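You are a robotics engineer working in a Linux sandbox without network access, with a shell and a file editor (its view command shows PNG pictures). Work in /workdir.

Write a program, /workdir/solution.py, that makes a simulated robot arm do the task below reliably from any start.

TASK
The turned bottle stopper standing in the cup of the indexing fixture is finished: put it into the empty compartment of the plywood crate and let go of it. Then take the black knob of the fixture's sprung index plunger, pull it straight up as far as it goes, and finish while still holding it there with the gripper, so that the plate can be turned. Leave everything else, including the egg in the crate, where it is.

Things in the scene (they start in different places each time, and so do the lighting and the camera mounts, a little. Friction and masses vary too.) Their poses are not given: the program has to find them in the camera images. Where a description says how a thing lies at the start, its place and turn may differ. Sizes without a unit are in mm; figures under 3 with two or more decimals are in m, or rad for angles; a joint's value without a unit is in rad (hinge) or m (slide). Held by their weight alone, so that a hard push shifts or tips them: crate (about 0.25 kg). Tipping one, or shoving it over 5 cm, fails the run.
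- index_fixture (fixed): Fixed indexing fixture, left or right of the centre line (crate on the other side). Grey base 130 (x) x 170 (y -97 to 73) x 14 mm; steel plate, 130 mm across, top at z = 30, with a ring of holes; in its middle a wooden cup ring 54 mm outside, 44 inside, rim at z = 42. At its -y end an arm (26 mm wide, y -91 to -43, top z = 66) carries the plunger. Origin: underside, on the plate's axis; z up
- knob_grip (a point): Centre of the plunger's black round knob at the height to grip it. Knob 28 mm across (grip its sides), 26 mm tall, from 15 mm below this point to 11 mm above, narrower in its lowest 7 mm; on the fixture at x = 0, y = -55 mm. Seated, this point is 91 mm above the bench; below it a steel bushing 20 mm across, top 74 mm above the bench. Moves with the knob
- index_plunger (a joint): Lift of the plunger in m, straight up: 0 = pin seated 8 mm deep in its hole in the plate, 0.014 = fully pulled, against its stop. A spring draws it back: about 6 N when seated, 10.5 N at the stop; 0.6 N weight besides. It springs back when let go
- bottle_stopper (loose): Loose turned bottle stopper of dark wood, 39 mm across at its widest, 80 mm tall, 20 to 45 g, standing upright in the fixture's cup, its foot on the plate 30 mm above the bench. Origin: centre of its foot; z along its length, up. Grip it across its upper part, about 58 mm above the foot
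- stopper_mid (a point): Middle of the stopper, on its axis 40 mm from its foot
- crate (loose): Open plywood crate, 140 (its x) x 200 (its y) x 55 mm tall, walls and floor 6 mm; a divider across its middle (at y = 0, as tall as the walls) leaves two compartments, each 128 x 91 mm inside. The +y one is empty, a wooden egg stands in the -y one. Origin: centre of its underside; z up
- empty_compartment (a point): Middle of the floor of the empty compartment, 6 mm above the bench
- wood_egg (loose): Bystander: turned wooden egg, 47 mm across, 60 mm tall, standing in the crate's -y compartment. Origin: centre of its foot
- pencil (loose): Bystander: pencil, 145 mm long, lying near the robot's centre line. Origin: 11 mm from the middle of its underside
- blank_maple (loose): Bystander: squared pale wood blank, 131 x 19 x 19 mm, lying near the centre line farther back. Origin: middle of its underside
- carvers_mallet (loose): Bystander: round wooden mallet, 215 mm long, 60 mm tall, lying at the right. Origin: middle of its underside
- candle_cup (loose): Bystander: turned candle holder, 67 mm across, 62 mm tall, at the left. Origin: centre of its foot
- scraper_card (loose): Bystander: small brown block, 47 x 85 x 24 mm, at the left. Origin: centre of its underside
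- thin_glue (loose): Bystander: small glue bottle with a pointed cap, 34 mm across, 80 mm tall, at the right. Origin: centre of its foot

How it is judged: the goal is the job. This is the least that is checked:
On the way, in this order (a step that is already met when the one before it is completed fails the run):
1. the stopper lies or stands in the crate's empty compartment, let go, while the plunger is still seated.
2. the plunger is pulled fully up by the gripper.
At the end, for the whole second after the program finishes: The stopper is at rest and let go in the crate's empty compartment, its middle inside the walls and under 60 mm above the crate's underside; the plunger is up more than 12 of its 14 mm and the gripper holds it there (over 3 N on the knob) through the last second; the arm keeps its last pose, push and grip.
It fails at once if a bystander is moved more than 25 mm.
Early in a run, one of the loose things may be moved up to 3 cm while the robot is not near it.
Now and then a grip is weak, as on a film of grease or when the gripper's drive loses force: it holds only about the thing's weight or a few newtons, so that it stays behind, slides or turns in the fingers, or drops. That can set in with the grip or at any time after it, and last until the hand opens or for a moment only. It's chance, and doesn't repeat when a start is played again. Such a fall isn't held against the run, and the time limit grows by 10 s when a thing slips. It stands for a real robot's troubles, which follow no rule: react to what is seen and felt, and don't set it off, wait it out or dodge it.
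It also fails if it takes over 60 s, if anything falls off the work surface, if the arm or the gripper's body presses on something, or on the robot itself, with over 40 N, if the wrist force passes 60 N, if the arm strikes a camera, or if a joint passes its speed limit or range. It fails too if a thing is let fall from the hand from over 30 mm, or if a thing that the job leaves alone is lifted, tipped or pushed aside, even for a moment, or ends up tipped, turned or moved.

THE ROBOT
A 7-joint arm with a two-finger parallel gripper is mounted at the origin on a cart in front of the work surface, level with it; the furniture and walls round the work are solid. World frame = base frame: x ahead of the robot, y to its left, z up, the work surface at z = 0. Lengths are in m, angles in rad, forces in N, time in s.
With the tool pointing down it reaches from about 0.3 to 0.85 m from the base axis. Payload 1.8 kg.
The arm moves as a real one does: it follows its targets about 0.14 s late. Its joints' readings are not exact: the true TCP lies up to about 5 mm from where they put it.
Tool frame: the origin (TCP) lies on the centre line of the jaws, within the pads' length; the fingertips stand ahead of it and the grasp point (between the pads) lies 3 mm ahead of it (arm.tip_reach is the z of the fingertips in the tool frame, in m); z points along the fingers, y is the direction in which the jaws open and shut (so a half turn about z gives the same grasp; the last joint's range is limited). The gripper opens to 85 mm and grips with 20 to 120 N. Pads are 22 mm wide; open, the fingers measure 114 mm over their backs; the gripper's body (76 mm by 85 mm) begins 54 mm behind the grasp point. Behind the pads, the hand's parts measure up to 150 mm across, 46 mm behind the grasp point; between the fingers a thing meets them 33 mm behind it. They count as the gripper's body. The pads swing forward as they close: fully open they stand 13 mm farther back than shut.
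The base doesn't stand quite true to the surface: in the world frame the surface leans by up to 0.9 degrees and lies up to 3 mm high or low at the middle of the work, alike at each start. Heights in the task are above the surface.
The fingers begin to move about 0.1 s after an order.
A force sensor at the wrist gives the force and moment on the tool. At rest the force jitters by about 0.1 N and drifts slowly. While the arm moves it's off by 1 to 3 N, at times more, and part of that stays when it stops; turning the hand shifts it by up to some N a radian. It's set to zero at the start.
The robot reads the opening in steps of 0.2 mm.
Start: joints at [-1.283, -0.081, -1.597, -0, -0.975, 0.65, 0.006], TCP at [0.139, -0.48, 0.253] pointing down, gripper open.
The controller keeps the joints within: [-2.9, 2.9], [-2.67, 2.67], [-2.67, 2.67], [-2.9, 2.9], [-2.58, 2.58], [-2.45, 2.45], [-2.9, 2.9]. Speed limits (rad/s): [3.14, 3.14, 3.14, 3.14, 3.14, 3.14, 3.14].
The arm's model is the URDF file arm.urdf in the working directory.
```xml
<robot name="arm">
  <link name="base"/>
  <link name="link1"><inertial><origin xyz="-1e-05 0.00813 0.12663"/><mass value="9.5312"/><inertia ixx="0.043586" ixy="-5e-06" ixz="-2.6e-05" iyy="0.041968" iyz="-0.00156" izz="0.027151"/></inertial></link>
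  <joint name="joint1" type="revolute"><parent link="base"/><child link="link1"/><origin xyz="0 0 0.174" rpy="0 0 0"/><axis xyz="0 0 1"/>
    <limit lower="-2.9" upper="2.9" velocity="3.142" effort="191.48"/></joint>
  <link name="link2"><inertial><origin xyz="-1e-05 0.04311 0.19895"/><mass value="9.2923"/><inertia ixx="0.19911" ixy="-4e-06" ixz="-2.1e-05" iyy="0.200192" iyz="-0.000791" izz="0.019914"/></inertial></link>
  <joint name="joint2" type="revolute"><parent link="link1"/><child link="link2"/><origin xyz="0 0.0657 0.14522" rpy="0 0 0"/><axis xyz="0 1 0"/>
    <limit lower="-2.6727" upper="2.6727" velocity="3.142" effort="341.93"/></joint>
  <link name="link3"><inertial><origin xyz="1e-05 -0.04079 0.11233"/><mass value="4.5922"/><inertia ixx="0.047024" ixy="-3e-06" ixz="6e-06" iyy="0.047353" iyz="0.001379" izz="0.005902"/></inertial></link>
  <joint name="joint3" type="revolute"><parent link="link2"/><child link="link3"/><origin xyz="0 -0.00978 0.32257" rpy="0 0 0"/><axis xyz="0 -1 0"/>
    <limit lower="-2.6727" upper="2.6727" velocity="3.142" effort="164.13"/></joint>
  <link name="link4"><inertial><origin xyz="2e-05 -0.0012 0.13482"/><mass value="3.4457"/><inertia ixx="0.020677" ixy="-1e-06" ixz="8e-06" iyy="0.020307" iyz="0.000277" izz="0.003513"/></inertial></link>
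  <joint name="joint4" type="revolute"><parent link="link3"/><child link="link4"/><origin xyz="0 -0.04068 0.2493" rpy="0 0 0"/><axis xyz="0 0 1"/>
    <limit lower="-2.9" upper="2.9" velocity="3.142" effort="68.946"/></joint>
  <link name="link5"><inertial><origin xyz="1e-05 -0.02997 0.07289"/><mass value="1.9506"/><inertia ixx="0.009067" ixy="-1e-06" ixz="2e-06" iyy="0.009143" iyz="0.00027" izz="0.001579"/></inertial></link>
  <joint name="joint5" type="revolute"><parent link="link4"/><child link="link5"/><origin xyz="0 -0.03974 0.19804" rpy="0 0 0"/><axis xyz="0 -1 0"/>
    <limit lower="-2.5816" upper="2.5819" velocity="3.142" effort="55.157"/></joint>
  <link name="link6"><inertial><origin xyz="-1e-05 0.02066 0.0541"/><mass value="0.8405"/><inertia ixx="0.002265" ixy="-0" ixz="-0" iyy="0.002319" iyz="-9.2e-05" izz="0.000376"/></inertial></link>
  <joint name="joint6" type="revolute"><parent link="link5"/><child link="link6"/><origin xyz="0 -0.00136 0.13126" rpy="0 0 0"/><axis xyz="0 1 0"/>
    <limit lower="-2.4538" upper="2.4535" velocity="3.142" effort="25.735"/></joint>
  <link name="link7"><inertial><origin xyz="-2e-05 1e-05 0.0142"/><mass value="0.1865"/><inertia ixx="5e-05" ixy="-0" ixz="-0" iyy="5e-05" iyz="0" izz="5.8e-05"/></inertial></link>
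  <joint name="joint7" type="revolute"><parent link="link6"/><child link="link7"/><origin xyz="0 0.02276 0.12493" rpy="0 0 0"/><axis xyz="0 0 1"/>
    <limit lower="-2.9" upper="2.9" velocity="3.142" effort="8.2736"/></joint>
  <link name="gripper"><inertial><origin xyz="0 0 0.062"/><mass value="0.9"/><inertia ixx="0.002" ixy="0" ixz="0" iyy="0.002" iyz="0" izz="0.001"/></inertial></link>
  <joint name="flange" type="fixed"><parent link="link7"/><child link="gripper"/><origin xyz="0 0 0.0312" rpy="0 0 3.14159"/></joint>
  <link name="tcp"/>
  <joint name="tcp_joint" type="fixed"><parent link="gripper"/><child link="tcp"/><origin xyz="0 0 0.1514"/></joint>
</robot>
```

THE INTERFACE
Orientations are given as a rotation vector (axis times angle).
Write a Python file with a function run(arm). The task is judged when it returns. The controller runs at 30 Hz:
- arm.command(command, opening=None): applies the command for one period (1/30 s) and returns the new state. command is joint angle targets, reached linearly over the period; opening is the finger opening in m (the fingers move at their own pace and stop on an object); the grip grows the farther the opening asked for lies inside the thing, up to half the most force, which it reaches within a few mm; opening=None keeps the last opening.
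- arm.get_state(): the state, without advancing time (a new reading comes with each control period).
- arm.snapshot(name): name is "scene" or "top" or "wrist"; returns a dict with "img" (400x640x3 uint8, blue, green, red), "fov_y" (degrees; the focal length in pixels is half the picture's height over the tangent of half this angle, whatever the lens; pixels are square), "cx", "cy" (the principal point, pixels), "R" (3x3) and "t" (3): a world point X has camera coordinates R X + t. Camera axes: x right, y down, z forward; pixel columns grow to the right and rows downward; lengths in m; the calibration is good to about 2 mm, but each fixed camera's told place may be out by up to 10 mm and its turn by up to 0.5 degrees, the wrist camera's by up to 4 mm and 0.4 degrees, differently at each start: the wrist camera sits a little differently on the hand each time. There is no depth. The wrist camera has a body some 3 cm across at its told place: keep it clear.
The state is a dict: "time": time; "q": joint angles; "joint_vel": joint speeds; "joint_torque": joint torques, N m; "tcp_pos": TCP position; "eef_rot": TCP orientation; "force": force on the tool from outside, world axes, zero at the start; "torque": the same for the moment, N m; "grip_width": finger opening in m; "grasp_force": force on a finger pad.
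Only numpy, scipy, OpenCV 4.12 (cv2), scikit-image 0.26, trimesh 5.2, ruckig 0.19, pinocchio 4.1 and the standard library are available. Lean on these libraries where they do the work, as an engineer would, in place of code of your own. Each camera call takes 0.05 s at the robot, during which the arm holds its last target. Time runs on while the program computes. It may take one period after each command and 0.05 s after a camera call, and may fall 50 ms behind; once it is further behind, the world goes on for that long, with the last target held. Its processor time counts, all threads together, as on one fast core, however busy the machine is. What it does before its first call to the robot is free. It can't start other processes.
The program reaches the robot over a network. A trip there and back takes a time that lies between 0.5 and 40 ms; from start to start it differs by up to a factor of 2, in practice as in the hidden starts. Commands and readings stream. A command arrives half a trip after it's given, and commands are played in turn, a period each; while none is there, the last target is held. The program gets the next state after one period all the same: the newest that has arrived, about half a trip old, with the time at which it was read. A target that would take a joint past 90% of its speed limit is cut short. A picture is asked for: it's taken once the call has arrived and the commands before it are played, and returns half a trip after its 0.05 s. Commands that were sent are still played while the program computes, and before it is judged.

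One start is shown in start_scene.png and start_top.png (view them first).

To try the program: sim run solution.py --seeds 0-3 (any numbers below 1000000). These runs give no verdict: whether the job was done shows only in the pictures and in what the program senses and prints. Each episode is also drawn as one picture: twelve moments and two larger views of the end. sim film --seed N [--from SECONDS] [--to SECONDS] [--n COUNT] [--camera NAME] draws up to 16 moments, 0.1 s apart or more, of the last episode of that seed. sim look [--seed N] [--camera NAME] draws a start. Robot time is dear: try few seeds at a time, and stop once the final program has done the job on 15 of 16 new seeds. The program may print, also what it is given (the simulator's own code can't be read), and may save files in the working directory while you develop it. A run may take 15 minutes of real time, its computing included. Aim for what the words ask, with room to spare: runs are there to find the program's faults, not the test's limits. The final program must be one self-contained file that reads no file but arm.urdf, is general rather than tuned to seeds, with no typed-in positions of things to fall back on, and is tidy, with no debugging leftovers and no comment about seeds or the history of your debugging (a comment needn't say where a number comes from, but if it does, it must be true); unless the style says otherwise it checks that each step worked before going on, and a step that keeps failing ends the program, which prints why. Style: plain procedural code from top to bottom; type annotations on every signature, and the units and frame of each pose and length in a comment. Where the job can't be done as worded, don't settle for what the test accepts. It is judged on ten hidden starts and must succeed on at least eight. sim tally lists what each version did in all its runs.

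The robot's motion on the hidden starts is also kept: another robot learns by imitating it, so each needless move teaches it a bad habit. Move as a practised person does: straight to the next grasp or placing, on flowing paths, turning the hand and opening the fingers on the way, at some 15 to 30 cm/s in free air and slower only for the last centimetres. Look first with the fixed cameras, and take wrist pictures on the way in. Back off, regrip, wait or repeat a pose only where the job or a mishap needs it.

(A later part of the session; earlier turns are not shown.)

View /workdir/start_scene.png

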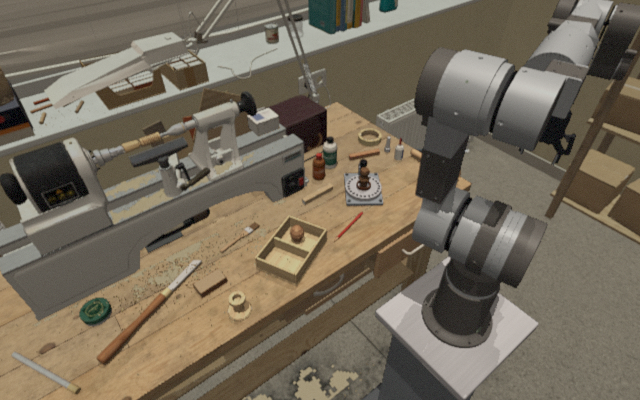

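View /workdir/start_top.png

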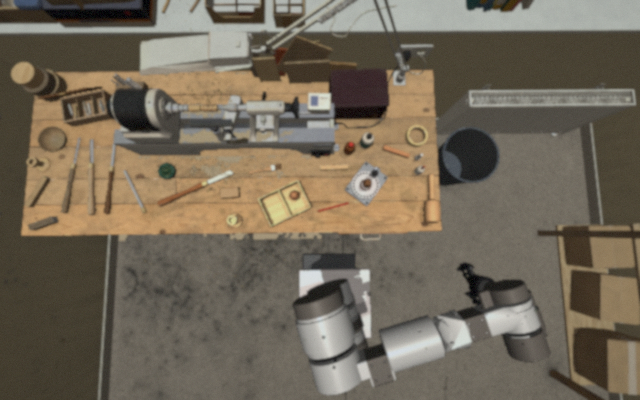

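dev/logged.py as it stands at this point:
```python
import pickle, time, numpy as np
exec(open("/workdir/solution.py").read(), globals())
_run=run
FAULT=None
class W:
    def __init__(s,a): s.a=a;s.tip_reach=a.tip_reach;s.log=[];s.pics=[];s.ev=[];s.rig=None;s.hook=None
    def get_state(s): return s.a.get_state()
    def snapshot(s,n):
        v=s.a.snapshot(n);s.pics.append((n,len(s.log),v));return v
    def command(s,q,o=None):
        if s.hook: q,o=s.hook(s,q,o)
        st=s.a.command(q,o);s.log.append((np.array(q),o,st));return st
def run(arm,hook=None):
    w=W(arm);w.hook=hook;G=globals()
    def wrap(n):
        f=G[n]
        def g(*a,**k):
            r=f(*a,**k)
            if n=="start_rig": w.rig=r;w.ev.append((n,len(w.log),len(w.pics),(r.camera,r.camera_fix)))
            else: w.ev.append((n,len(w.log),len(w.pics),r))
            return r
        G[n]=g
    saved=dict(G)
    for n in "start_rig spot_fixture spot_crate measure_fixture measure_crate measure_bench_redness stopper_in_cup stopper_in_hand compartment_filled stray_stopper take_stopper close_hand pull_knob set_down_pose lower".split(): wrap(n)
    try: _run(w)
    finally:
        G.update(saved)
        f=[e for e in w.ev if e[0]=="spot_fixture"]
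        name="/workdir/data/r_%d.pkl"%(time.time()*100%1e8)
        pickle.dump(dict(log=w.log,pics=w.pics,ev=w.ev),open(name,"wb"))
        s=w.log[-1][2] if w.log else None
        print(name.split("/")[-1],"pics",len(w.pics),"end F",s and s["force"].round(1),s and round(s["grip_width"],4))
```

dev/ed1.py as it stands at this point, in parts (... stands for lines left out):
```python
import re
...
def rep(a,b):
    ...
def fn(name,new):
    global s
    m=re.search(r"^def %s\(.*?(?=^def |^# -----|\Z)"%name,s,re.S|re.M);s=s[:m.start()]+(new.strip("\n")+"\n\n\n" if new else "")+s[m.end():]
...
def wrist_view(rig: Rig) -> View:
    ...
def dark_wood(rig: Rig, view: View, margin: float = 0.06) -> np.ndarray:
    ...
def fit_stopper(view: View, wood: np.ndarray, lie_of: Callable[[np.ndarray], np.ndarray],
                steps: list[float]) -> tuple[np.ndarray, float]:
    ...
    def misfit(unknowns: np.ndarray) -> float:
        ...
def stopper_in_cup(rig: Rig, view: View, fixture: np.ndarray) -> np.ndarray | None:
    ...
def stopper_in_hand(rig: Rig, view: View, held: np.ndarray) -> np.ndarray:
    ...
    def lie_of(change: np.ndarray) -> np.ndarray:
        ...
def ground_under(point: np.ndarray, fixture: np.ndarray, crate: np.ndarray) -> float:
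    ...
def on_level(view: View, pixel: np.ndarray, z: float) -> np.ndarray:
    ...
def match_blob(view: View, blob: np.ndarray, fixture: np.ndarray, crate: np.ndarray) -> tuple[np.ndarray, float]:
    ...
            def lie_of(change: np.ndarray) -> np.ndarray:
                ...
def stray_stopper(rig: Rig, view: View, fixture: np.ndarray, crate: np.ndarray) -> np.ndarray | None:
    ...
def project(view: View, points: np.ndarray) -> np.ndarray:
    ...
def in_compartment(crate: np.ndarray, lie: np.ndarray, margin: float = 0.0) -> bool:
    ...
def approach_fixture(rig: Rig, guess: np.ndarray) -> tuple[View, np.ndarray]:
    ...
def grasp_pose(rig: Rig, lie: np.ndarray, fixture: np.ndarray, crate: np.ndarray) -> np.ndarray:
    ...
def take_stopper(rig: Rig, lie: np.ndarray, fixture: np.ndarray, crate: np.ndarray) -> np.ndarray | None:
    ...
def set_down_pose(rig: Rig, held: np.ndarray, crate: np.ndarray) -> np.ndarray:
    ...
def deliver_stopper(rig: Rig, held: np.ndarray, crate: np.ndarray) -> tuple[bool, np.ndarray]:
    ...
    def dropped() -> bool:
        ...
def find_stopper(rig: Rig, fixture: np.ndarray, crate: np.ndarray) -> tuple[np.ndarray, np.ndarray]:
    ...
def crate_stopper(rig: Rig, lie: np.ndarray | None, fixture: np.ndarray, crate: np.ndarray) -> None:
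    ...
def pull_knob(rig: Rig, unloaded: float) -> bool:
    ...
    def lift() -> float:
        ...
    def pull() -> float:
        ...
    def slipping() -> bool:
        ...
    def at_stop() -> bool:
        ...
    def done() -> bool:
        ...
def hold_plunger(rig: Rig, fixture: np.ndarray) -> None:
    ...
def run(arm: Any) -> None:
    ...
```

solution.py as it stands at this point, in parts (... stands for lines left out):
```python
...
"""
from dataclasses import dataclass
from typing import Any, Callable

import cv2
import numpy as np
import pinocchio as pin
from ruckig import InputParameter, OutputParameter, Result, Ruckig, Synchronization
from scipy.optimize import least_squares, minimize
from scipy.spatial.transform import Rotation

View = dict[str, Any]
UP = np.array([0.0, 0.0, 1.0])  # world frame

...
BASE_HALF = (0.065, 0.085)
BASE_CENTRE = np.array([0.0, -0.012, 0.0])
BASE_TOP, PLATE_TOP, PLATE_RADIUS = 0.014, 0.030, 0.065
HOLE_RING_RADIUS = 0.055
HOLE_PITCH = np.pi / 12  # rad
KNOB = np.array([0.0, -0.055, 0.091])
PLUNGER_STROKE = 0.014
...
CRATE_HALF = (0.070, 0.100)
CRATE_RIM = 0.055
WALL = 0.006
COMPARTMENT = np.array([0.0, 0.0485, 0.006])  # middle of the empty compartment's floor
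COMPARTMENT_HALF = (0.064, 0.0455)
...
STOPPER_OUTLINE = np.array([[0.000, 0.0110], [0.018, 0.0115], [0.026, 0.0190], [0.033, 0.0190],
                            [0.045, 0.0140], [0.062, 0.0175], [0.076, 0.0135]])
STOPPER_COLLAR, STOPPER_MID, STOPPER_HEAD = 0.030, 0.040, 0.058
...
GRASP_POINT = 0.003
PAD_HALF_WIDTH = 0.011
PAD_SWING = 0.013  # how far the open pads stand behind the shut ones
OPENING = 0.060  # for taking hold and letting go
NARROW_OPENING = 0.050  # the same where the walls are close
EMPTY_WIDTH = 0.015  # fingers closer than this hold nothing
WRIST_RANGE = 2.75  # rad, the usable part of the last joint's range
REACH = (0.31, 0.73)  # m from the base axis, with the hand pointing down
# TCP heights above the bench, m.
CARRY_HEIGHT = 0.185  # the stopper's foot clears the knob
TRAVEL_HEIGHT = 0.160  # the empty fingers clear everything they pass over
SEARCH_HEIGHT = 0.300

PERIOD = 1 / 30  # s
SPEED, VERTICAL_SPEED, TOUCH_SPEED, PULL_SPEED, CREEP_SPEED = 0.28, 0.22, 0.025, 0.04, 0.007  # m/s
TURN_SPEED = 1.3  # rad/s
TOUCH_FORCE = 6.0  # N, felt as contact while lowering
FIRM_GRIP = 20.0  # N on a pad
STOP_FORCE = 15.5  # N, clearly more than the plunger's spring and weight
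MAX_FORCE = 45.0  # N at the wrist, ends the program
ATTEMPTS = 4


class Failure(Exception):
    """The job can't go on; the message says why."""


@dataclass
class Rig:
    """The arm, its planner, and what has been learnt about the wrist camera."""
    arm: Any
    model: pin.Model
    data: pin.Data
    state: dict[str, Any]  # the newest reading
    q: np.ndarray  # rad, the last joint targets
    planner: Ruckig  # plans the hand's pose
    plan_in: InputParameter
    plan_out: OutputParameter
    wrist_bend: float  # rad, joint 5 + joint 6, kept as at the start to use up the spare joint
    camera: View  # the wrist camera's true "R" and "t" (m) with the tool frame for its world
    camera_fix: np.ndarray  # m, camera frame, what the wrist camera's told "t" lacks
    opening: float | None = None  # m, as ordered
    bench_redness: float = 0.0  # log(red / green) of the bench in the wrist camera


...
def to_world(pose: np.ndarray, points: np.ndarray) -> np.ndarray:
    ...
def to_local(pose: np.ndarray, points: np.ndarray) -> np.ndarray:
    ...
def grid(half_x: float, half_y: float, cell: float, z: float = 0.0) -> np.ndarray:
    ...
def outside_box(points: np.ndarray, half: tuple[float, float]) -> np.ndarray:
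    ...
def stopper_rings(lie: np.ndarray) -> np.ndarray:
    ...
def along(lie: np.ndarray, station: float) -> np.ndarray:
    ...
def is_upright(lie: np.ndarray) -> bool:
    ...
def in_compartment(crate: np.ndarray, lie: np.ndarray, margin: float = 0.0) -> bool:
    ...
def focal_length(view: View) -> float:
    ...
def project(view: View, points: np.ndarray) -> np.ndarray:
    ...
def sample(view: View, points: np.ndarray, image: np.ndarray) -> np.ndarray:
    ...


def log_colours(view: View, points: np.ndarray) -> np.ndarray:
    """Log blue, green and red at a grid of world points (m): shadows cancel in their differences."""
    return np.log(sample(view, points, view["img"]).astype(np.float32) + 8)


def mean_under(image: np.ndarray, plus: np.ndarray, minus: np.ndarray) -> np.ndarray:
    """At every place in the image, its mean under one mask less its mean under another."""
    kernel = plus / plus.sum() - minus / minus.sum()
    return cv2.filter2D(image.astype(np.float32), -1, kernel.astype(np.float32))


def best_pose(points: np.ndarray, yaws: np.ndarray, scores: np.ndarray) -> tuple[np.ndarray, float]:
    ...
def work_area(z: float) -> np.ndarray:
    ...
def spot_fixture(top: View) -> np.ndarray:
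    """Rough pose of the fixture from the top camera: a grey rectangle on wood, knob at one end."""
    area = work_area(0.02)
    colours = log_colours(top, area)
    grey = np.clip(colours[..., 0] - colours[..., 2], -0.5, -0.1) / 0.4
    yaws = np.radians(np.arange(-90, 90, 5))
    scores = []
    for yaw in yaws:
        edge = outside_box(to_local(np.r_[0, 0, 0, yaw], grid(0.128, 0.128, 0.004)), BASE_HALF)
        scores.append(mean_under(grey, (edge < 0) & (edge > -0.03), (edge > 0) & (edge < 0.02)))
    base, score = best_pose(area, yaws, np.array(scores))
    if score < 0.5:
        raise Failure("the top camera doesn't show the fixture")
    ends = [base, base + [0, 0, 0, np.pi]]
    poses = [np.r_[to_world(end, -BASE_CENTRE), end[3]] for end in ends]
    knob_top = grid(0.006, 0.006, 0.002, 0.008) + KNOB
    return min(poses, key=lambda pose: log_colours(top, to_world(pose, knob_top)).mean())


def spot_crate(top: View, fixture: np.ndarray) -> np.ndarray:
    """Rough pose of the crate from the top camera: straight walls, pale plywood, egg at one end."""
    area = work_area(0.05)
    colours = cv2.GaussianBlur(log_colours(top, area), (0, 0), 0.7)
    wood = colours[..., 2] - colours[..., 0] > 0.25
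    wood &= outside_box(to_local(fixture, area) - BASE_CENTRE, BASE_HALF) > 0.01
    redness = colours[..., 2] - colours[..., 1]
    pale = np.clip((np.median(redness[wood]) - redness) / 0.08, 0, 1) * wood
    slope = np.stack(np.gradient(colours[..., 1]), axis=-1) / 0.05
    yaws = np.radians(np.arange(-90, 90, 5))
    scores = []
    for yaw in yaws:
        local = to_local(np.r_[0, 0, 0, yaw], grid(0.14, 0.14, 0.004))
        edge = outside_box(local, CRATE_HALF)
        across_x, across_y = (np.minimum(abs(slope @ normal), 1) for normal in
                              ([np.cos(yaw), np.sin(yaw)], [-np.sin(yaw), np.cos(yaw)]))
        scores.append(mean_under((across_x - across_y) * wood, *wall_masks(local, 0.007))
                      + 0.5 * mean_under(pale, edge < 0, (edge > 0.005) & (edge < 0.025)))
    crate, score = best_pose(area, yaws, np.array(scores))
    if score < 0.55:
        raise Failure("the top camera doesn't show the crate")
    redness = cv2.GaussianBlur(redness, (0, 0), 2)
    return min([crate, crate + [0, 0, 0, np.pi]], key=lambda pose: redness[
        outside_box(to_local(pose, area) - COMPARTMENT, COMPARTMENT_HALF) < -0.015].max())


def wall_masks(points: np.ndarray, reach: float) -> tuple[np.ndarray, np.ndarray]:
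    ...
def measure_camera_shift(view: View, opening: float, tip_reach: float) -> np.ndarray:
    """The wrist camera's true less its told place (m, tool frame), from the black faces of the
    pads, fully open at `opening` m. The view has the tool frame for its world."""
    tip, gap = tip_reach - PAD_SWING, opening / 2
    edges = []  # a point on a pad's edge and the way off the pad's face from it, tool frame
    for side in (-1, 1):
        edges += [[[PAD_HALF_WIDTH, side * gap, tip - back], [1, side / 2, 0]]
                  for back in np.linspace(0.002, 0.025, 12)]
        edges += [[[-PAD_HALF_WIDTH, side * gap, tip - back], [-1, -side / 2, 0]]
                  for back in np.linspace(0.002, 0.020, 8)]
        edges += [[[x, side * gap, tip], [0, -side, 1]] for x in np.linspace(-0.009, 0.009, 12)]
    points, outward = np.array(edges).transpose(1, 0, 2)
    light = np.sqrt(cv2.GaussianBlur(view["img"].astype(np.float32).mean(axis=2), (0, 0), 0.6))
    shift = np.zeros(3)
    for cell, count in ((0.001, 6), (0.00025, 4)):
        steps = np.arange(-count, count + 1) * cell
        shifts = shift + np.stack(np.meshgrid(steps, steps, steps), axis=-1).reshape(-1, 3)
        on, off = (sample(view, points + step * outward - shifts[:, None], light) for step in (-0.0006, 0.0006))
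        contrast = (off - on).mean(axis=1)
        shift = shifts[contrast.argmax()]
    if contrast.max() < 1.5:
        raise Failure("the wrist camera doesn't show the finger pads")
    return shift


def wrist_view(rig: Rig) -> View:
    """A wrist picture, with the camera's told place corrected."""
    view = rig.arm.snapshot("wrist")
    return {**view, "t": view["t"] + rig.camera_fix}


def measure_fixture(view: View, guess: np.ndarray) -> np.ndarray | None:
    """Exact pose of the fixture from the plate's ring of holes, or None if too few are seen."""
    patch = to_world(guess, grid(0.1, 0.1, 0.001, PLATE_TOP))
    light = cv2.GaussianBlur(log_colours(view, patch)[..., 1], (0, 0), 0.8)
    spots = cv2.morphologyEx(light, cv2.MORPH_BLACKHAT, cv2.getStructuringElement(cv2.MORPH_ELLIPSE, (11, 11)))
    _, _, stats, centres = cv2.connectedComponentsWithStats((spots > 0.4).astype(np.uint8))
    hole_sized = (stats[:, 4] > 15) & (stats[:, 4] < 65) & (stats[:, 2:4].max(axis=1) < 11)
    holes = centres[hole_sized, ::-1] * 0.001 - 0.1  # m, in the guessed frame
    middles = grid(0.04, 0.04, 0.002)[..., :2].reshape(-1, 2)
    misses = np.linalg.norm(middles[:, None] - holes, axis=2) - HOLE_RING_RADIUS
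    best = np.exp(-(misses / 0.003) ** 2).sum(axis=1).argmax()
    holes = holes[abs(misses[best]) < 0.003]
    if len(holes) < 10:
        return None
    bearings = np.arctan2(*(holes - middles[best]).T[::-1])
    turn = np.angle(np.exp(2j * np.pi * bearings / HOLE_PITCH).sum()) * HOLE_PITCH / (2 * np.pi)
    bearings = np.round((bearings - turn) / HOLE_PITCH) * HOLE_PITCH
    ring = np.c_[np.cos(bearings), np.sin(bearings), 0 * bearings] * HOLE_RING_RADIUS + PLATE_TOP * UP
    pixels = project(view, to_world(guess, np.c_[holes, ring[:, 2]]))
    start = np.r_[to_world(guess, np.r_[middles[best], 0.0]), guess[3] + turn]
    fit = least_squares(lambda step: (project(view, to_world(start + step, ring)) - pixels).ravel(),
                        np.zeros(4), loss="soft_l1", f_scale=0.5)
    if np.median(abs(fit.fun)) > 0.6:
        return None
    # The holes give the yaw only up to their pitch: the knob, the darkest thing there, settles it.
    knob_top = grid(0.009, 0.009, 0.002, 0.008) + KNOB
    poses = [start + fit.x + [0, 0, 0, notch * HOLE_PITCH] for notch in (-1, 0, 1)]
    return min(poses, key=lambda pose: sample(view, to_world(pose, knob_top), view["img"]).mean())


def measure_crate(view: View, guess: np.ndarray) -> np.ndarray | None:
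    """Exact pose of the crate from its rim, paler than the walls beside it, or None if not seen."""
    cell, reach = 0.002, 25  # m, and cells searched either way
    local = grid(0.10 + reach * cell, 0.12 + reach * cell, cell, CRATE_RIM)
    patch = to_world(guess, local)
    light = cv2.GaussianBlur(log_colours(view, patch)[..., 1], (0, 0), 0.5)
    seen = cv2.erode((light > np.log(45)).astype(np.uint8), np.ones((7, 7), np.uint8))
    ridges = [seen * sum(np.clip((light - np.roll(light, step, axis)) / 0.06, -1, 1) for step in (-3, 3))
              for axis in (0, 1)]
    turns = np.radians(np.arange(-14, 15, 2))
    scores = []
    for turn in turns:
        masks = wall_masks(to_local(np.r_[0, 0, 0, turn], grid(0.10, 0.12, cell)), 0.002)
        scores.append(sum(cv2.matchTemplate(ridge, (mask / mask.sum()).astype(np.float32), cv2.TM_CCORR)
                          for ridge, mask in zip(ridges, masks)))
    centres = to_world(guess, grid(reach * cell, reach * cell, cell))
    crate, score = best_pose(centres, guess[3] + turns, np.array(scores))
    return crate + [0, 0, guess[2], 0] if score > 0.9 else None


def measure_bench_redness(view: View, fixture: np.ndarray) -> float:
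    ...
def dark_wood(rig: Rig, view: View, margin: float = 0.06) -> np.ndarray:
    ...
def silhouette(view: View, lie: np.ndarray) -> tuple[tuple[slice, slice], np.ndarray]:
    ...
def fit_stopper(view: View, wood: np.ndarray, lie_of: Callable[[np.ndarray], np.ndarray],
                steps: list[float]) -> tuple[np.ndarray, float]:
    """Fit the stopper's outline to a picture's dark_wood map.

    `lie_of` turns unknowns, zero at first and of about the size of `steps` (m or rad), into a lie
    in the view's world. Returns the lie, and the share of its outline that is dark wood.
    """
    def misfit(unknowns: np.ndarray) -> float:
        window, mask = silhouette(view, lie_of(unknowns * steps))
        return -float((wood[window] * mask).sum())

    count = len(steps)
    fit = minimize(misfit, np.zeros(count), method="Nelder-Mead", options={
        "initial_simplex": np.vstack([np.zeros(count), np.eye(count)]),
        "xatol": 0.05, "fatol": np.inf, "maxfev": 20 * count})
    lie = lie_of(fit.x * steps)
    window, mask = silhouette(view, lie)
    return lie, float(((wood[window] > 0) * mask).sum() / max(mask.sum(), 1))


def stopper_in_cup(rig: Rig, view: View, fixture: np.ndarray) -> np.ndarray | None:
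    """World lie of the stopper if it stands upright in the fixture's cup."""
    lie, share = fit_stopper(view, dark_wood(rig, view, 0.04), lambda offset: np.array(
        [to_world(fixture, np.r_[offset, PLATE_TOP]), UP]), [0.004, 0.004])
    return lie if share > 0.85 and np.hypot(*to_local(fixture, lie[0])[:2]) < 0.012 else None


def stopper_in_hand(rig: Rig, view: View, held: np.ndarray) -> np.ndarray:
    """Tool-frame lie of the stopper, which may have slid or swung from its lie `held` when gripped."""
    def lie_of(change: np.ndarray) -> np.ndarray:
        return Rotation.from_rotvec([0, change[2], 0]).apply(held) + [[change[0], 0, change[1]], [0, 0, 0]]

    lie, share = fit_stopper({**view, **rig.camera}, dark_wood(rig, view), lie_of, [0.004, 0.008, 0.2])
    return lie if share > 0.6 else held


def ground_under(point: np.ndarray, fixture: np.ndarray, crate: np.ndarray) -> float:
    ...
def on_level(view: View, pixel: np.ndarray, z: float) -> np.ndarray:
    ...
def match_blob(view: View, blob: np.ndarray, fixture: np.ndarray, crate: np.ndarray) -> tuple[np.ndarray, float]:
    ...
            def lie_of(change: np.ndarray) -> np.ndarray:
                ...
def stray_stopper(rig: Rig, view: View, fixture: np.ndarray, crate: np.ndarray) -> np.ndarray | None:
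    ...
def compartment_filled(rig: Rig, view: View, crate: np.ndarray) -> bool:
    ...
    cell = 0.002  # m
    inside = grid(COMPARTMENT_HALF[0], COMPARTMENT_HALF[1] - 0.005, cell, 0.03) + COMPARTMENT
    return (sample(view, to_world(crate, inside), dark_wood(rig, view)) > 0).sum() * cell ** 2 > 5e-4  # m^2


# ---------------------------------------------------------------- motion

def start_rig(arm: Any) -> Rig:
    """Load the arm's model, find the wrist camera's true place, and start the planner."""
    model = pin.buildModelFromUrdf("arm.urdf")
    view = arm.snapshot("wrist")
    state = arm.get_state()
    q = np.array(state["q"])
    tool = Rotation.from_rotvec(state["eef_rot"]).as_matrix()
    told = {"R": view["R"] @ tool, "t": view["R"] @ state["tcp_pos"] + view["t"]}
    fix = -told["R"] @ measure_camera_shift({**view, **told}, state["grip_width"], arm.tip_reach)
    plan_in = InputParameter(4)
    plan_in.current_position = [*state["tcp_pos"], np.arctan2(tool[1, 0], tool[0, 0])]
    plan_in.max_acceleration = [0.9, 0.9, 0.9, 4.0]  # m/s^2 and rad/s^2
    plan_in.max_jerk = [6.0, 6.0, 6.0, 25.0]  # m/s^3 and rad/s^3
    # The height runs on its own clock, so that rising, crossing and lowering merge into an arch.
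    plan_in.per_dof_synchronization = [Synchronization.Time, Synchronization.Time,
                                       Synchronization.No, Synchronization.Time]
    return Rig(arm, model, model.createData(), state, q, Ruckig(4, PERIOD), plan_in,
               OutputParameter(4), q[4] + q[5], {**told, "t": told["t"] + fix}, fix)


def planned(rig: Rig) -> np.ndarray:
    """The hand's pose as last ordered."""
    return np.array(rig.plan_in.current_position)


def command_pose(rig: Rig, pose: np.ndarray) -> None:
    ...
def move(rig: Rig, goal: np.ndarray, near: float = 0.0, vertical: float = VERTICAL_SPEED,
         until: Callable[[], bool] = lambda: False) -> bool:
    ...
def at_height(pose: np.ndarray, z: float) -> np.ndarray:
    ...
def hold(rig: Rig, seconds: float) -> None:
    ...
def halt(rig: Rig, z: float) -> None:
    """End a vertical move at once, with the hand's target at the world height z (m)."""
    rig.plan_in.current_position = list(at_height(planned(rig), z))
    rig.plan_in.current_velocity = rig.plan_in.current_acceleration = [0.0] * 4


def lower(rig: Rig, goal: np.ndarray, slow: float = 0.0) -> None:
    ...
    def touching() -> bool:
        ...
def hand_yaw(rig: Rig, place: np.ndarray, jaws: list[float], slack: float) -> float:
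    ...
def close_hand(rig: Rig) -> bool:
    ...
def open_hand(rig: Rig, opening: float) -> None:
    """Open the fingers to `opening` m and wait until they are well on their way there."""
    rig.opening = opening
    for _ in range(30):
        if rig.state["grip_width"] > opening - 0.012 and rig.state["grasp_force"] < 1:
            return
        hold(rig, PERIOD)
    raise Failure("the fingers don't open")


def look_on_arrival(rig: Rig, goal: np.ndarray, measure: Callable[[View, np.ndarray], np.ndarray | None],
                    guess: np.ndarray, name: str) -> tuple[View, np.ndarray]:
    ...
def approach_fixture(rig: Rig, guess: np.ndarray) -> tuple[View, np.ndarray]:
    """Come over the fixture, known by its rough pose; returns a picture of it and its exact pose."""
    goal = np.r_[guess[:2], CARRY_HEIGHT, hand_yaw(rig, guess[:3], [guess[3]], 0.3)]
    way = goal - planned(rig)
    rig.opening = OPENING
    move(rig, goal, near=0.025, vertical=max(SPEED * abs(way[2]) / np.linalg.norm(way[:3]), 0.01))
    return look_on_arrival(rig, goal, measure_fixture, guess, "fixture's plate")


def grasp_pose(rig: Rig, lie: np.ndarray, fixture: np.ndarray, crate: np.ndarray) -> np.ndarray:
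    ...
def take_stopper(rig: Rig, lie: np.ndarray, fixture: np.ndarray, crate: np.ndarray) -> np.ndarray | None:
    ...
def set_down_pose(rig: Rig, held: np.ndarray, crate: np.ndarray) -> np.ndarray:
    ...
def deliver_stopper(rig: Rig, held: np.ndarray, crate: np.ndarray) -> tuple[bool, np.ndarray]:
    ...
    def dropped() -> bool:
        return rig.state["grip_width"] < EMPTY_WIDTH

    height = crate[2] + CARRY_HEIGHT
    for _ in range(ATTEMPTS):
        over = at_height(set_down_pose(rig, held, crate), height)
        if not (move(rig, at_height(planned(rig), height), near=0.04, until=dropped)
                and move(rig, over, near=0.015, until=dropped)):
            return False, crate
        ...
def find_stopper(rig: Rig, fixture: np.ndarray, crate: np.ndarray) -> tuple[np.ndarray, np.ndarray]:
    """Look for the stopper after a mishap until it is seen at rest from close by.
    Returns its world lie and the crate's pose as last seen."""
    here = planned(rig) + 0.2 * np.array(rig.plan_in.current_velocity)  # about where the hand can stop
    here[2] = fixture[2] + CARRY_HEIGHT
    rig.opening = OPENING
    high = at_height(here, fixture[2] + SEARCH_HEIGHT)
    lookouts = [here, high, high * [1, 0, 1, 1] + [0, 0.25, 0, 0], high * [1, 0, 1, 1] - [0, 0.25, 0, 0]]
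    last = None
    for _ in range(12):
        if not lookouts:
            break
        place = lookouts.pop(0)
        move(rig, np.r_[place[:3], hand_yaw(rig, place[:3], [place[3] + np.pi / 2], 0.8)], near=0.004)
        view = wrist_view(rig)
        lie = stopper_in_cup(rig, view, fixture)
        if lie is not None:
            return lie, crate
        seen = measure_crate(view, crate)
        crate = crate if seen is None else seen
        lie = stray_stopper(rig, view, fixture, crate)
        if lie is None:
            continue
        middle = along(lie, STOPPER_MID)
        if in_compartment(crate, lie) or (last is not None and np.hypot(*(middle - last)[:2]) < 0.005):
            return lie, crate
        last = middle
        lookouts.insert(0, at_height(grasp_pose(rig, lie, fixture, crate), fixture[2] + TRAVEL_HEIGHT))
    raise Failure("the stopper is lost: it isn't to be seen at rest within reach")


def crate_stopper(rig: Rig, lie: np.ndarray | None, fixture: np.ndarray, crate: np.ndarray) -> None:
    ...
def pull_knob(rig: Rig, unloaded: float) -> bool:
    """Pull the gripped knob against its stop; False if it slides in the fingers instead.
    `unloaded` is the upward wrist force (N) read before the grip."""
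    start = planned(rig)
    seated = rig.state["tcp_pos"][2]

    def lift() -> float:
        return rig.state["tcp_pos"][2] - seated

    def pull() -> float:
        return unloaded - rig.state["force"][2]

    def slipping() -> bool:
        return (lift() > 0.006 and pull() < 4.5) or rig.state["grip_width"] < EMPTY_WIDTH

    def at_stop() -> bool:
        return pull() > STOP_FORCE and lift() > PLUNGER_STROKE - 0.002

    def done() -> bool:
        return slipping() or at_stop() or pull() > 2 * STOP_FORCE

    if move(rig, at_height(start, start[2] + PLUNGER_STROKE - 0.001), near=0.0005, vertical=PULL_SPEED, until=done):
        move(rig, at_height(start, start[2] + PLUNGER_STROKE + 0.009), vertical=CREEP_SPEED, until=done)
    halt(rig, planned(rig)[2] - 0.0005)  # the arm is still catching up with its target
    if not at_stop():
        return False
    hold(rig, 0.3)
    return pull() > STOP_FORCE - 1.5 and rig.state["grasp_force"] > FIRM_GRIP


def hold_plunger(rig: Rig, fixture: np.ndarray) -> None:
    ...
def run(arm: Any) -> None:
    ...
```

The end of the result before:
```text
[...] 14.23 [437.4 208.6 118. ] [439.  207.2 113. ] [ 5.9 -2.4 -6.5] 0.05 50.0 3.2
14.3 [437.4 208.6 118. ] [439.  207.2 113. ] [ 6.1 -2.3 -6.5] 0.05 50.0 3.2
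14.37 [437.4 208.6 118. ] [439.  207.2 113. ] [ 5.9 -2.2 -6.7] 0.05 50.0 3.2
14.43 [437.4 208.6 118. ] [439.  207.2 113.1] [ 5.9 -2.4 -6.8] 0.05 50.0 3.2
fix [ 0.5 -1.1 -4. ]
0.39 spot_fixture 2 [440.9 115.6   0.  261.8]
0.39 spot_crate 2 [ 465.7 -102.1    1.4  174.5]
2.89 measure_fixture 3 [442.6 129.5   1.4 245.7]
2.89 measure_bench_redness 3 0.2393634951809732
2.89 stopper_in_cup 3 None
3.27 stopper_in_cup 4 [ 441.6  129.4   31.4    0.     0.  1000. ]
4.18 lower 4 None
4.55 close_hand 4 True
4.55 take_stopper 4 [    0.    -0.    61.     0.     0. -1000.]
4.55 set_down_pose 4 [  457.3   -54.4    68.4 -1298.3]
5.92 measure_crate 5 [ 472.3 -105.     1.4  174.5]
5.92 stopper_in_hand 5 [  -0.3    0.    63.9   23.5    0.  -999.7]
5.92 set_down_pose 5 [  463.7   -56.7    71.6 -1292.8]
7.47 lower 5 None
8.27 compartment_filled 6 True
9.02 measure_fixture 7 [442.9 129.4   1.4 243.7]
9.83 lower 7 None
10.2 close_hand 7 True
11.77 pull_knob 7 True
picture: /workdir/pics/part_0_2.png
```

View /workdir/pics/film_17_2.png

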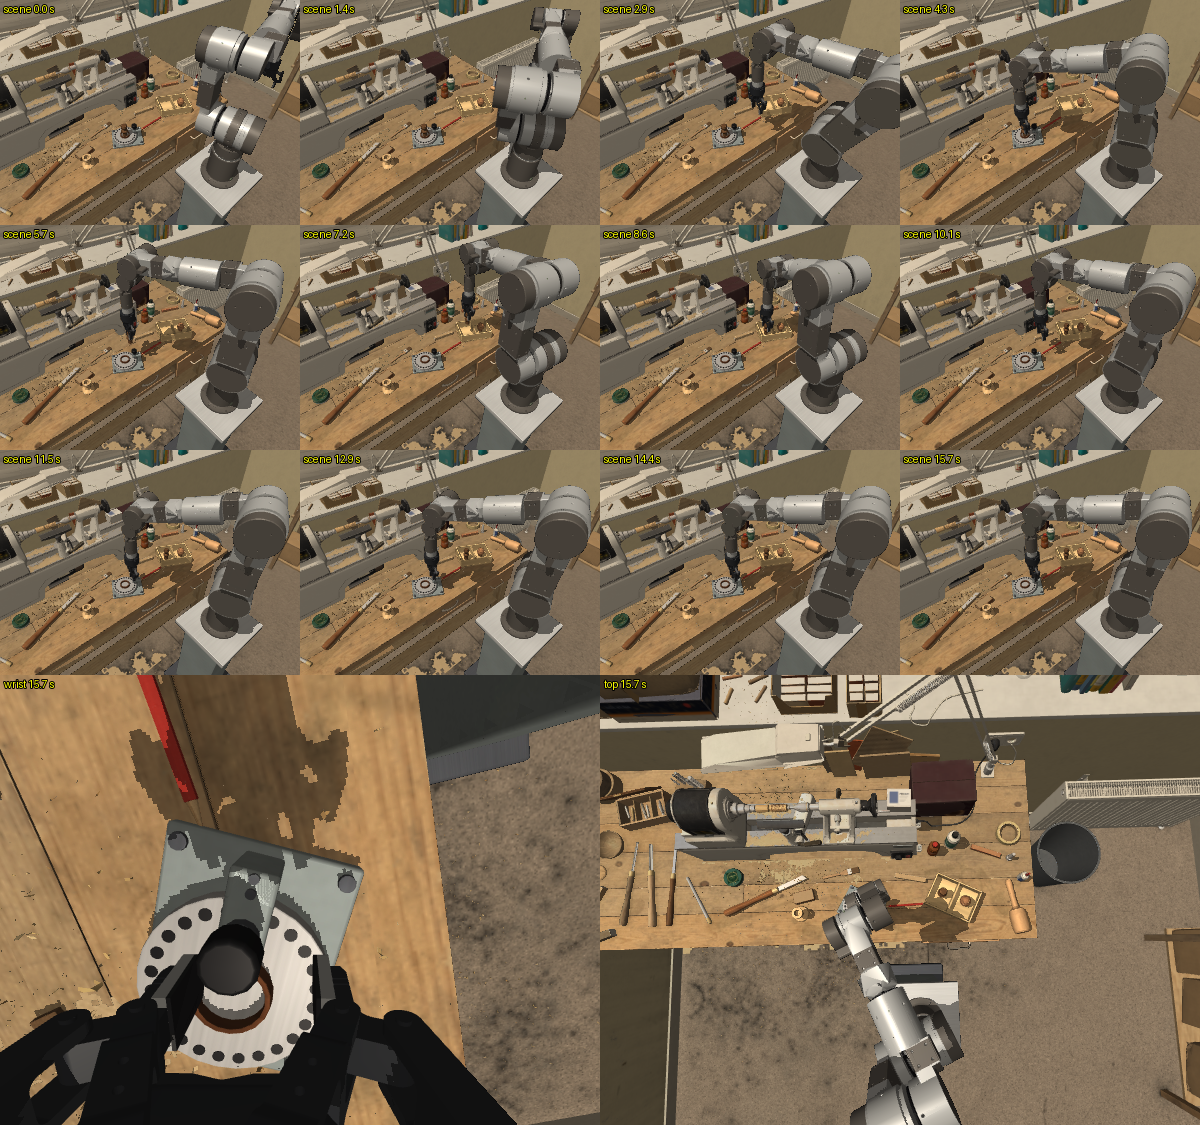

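```bash
cd /workdir; cat > dev/edlib.py <<'E'
import re
s=open("/workdir/solution.py").read()
def rep(a,b):
    global s
    assert s.count(a)==1,a
    s=s.replace(a,b)
def fn(name,new):
    global s
    m=re.search(r"^def %s\(.*?(?=^def |^# -----|\Z)"%name,s,re.S|re.M);s=s[:m.start()]+(new.strip("\n")+"\n\n\n" if new else "")+s[m.end():]
def save(): open("/workdir/solution.py","w").write(s.rstrip()+"\n")
E
cat > dev/ed2.py <<'E'
exec(open("dev/edlib.py").read())
rep("from ruckig import InputParameter, OutputParameter, Result, Ruckig, Synchronization","from ruckig import InputParameter, Ruckig, Trajectory")
rep('''    planner: Ruckig  # plans the hand's pose
    plan_in: InputParameter
    plan_out: OutputParameter
''','''    motion: np.ndarray  # rows: the hand's pose as last ordered, its change per s, and per s^2
''')
rep("The arm, its planner, and what","The arm, its last orders, and what")
rep("TURN_SPEED = 1.3  # rad/s\n","TURN_SPEED = 1.3  # rad/s\nACCELERATION = np.array([0.9, 0.9, 0.9, 4.0])  # of a pose, m/s^2 and rad/s^2\nJERK = np.array([6.0, 6.0, 6.0, 25.0])  # of a pose, m/s^3 and rad/s^3\n")
fn("start_rig",'''
def start_rig(arm: Any) -> Rig:
    """Load the arm's model, read where the hand is, and find the wrist camera's true place."""
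    model = pin.buildModelFromUrdf("arm.urdf")
    view = arm.snapshot("wrist")
    state = arm.get_state()
    q = np.array(state["q"])
    tool = Rotation.from_rotvec(state["eef_rot"]).as_matrix()
    motion = np.zeros((3, 4))
    motion[0] = [*state["tcp_pos"], np.arctan2(tool[1, 0], tool[0, 0])]
    told = {"R": view["R"] @ tool, "t": view["R"] @ state["tcp_pos"] + view["t"]}
    fix = -told["R"] @ measure_camera_shift({**view, **told}, state["grip_width"], arm.tip_reach)
    return Rig(arm, model, model.createData(), state, q, motion, wrist_bend=q[4] + q[5],
               camera={**told, "t": told["t"] + fix}, camera_fix=fix)
''')
rep("    return np.array(rig.plan_in.current_position)","    return rig.motion[0].copy()")
fn("move",'''
def plan(rig: Rig, axes: list[int], goal: np.ndarray, speeds: np.ndarray) -> Trajectory:
    """A smooth way for some axes of the hand's pose from their present motion to the pose `goal`,
    within `speeds` (m/s and rad/s)."""
    wish = InputParameter(len(axes))
    wish.current_position, wish.current_velocity, wish.current_acceleration = rig.motion[:, axes].tolist()
    wish.target_position = goal[axes].tolist()
    wish.max_velocity, wish.max_acceleration, wish.max_jerk = (
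        limits[axes].tolist() for limits in (speeds, ACCELERATION, JERK))
    trajectory = Trajectory(len(axes))
    Ruckig(len(axes)).calculate(wish, trajectory)
    return trajectory


def move(rig: Rig, goal: np.ndarray, near: float = 0.0, vertical: float = VERTICAL_SPEED,
         until: Callable[[], bool] = lambda: False) -> bool:
    """Head for the pose `goal`, changing height at up to `vertical` m/s.

    Returns True on arrival, or `near` m before it so that the next move flows on from this
    one, and False as soon as `until` holds. The height is planned on its own, so that rising,
    crossing and lowering merge into an arch.
    """
    way = abs(goal[:2] - planned(rig)[:2])
    speeds = np.r_[SPEED * np.maximum(way / max(np.hypot(*way), 1e-9), 0.4), vertical, TURN_SPEED]
    parts = [(axes, plan(rig, axes, goal, speeds)) for axes in ([0, 1, 3], [2])]
    for time in np.arange(0, max(part.duration for _, part in parts), PERIOD) + PERIOD:
        if np.linalg.norm((goal - planned(rig)) * [1, 1, 1, 0.08]) < near:  # a turn counts 0.08 m/rad
            break
        for axes, part in parts:
            rig.motion[:, axes] = part.at_time(min(time, part.duration))
        command_pose(rig, planned(rig))
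        if until():
            return False
    return True
''')
rep('''    rig.plan_in.current_position = list(at_height(planned(rig), z))
    rig.plan_in.current_velocity = rig.plan_in.current_acceleration = [0.0] * 4
''','''    rig.motion[0, 2] = z
    rig.motion[1:] = 0.0
''')
rep("0.2 * np.array(rig.plan_in.current_velocity)","0.2 * rig.motion[1]")
rep('''    # The holes give the yaw only up to their pitch: the knob, the darkest thing there, settles it.
    knob_top = grid(0.009, 0.009, 0.002, 0.008) + KNOB
    poses = [start + fit.x + [0, 0, 0, notch * HOLE_PITCH] for notch in (-1, 0, 1)]
    return min(poses, key=lambda pose: sample(view, to_world(pose, knob_top), view["img"]).mean())
''','''    # The holes give the yaw only up to their pitch: the outline of the grey base settles it.
    base = grid(0.085, 0.105, 0.003, BASE_TOP)
    edge = outside_box(base, BASE_HALF)

    def outline_match(pose: np.ndarray) -> float:
        grey = greyness(log_colours(view, to_world(pose, base + BASE_CENTRE)))
        return grey[(edge < 0) & (edge > -0.015)].mean() - grey[(edge > 0) & (edge < 0.015)].mean()

    return max((start + fit.x + [0, 0, 0, notch * HOLE_PITCH] for notch in (-1, 0, 1)), key=outline_match)
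''')
rep('''    colours = log_colours(top, area)
    grey = np.clip(colours[..., 0] - colours[..., 2], -0.5, -0.1) / 0.4
''','''    grey = greyness(log_colours(top, area))
''')
rep('''def mean_under(''','''def greyness(colours: np.ndarray) -> np.ndarray:
    """From log colours: 0 for wood, rising to 1 for steel."""
    return np.clip((colours[..., 0] - colours[..., 2] + 0.5) / 0.4, 0, 1)


def mean_under(''')
rep("the share of its outline that is dark wood.","the share of dark wood in what shows within it.")
rep("    return lie, float(((wood[window] > 0) * mask).sum() / max(mask.sum(), 1))","    inside = wood[window][mask > 0]\n    return lie, (inside > 0).sum() / max((inside != 0).sum(), 0.6 * inside.size, 1)")
rep("share > 0.85 and","share > 0.8 and")
rep("    return lie if share > 0.6 else held","    shifted = np.linalg.norm(stopper_rings(lie).mean(axis=1) - stopper_rings(held).mean(axis=1), axis=1).max()\n    return lie if share > 0.7 and shifted > 0.005 else held")
rep('''    start = planned(rig)
    seated = rig.state["tcp_pos"][2]
''','''    seated = rig.state["tcp_pos"][2]
    start = np.r_[rig.state["tcp_pos"], planned(rig)[3]]  # the jaws have drawn the hand onto the knob's axis
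''')
rep('''and rig.state["grasp_force"] < 1:''','''and rig.state["grasp_force"] < 5:''')
save()
E
python3 dev/ed2.py
cat > dev/t3.py <<'E'
import sys;sys.path.insert(0,"/workdir")
import pickle,glob,re
import numpy as np
src=open("solution.py").read()
src=src.replace("    return max((start + fit.x","    print('   notch',[round(float(outline_match(start+fit.x+[0,0,0,k*HOLE_PITCH])),2) for k in(-1,0,1)],'holes',len(holes),'res',round(np.median(abs(fit.fun)),2))\n    return max((start + fit.x")
src=src.replace("    return crate + [0, 0, guess[2], 0]","    sc=np.array(scores).max(0);print('   crate score',round(score,2),'second',round(float(sc[np.linalg.norm(centres[...,:2]-crate[:2],axis=2)>.008].max()),2),(crate-guess).round(3))\n    return crate + [0, 0, guess[2], 0]")
src=src.replace("    if score < 0.55:","    sc=np.array(scores).max(0);print('   top crate',round(score,2),'second',round(float(sc[np.linalg.norm(area[...,:2]-crate[:2],axis=2)>.03].max()),2))\n    if score < 0.55:")
src=src.replace("    if score < 0.5:","    print('   top fixture',round(score,2))\n    if score < 0.5:")
src=src.replace("    return min(poses, key=lambda pose: log_c","    print('   knob dark',[round(float(log_colours(top, to_world(pose, knob_top)).mean()),2) for pose in poses])\n    return min(poses, key=lambda pose: log_c")
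src=src.replace("    if contrast.max()","    print('   pads',round(float(contrast.max()),2),shift*1e3)\n    if contrast.max()")
src=src.replace("    return lie if share > 0.8","    print('   cup share',round(share,2),(to_local(fixture,lie[0])*1e3).round(1))\n    return lie if share > 0.8")
exec(src)
import types
for f in (sys.argv[1:] or sorted(glob.glob("data/r_*.pkl"))):
    d=pickle.load(open(f,"rb"));print(f);fix=d["ev"][0][3][1];fx=cr=None;rig=types.SimpleNamespace()
    V=lambda k:{**d["pics"][k-1][2],"t":d["pics"][k-1][2]["t"]+fix}
    top=d["pics"][1][2];fx=r0=spot_fixture(top);cr=spot_crate(top,fx)
    for n,i,k,r in d["ev"]:
        if n=="measure_fixture":
            p=measure_fixture(V(k),fx)
            if p is not None and fx is r0: cr[:3]+=p[:3]-r0[:3];rig.bench_redness=measure_bench_redness(V(k),p);stopper_in_cup(rig,V(k),p)
            if p is not None: print("      d",((p-fx)*[1e3,1e3,1e3,57.3]).round(1));fx=p
        if n=="measure_crate": measure_crate(V(k),cr)
E
python3 dev/t3.py; sim run dev/logged.py --seeds 2,4,6,7
```

```text
data/r_21524990.pkl
   top fixture 0.84
   knob dark [4.17, 5.34]
   top crate 1.22 second 0.76
   notch [0.37, 0.73, 0.34] holes 15 res 0.1
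   cup share 0.88 [-0.  1. 30.]
      d [-5.9  6.1  1.3  2.1]
   crate score 2.26 second 1.67 [ 0.009 -0.002 -0.001 -0.035]
   notch [0.42, 0.62, 0.29] holes 18 res 0.13
      d [-0.2  0.4  0.2 -0. ]
data/r_21525038.pkl
   top fixture 0.85
   knob dark [3.87, 4.32]
   top crate 1.21 second 1.08
   notch [0.39, 0.72, 0.34] holes 17 res 0.11
   cup share 0.87 [-0.6 -0.1 30. ]
      d [11.9 -9.5  2.1  0.5]
   crate score 2.5 second 1.71 [-0.003  0.01  -0.002  0.   ]
   notch [0.41, 0.81, 0.4] holes 20 res 0.11
      d [ 0.1  0.1 -1.   0. ]
data/r_21525068.pkl
   top fixture 0.82
   knob dark [4.52, 5.32]
   top crate 1.06 second 0.74
   notch [0.43, 0.77, 0.41] holes 16 res 0.11
   cup share 0.93 [ 1.3  0.8 30. ]
      d [ 1.7 13.9  1.4 -0.9]
   crate score 1.93 second 1.53 [ 0.007 -0.003 -0.001  0.   ]
   notch [0.31, 0.53, 0.17] holes 14 res 0.11
      d [ 0.3 -0.1 -0.  -0.1]
data/r_21525730.pkl
   top fixture 0.85
   knob dark [4.23, 5.29]
   top crate 1.35 second 0.85
   notch [0.39, 0.75, 0.31] holes 18 res 0.08
   cup share 0.86 [ 0.6 -0.4 30. ]
      d [-6.7  2.8  0.4  1.9]
   crate score 1.94 second 1.64 [ 0.001  0.006 -0.     0.   ]
   notch [0.36, 0.72, 0.38] holes 12 res 0.07
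      d [-0.2 -0.5  1.2 -0.1]
seed 2: ran (13.97 s, 0.19 s of it while the program computed)
  peaks (forces smoothed over 0.04 s; joint_speed as a share of its limit): {'wrist_N': 17.87, 'joint_speed': 0.32}
  printed:
    done: the stopper is in the crate and the plunger is held against its stop
    r_21538404.pkl pics 6 end F [  5.    0.2 -17. ] 0.0263
seed 4: ran (9.08 s, 0.51 s of it while the program computed)
  peaks (forces smoothed over 0.04 s; joint_speed as a share of its limit): {'wrist_N': 2.08, 'joint_speed': 0.3}
  printed:
    stopped: the stopper is lost: it isn't to be seen at rest within reach
    r_21537240.pkl pics 7 end F [-0.1  0.2  0.6] 0.06
seed 6: ran (13.63 s, 0.22 s of it while the program computed)
  peaks (forces smoothed over 0.04 s; joint_speed as a share of its limit): {'wrist_N': 21.51, 'joint_speed': 0.26}
  printed:
    done: the stopper is in the crate and the plunger is held against its stop
    r_21538024.pkl pics 6 end F [  5.9   0.5 -21. ] 0.0261
seed 7: ran (12.92 s, 0.17 s of it while the program computed)
  peaks (forces smoothed over 0.04 s; joint_speed as a share of its limit): {'wrist_N': 22.41, 'joint_speed': 0.21}
  printed:
    done: the stopper is in the crate and the plunger is held against its stop
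    r_21537969.pkl pics 6 end F [  5.3  -3.5 -21.6] 0.0263
seed 2 drawn, picture: /workdir/pics/film_21_2.png
seed 4 drawn, picture: /workdir/pics/film_21_4.png
seed 6 drawn, picture: /workdir/pics/film_21_6.png
seed 7 drawn, picture: /workdir/pics/film_21_7.png
4 run
```

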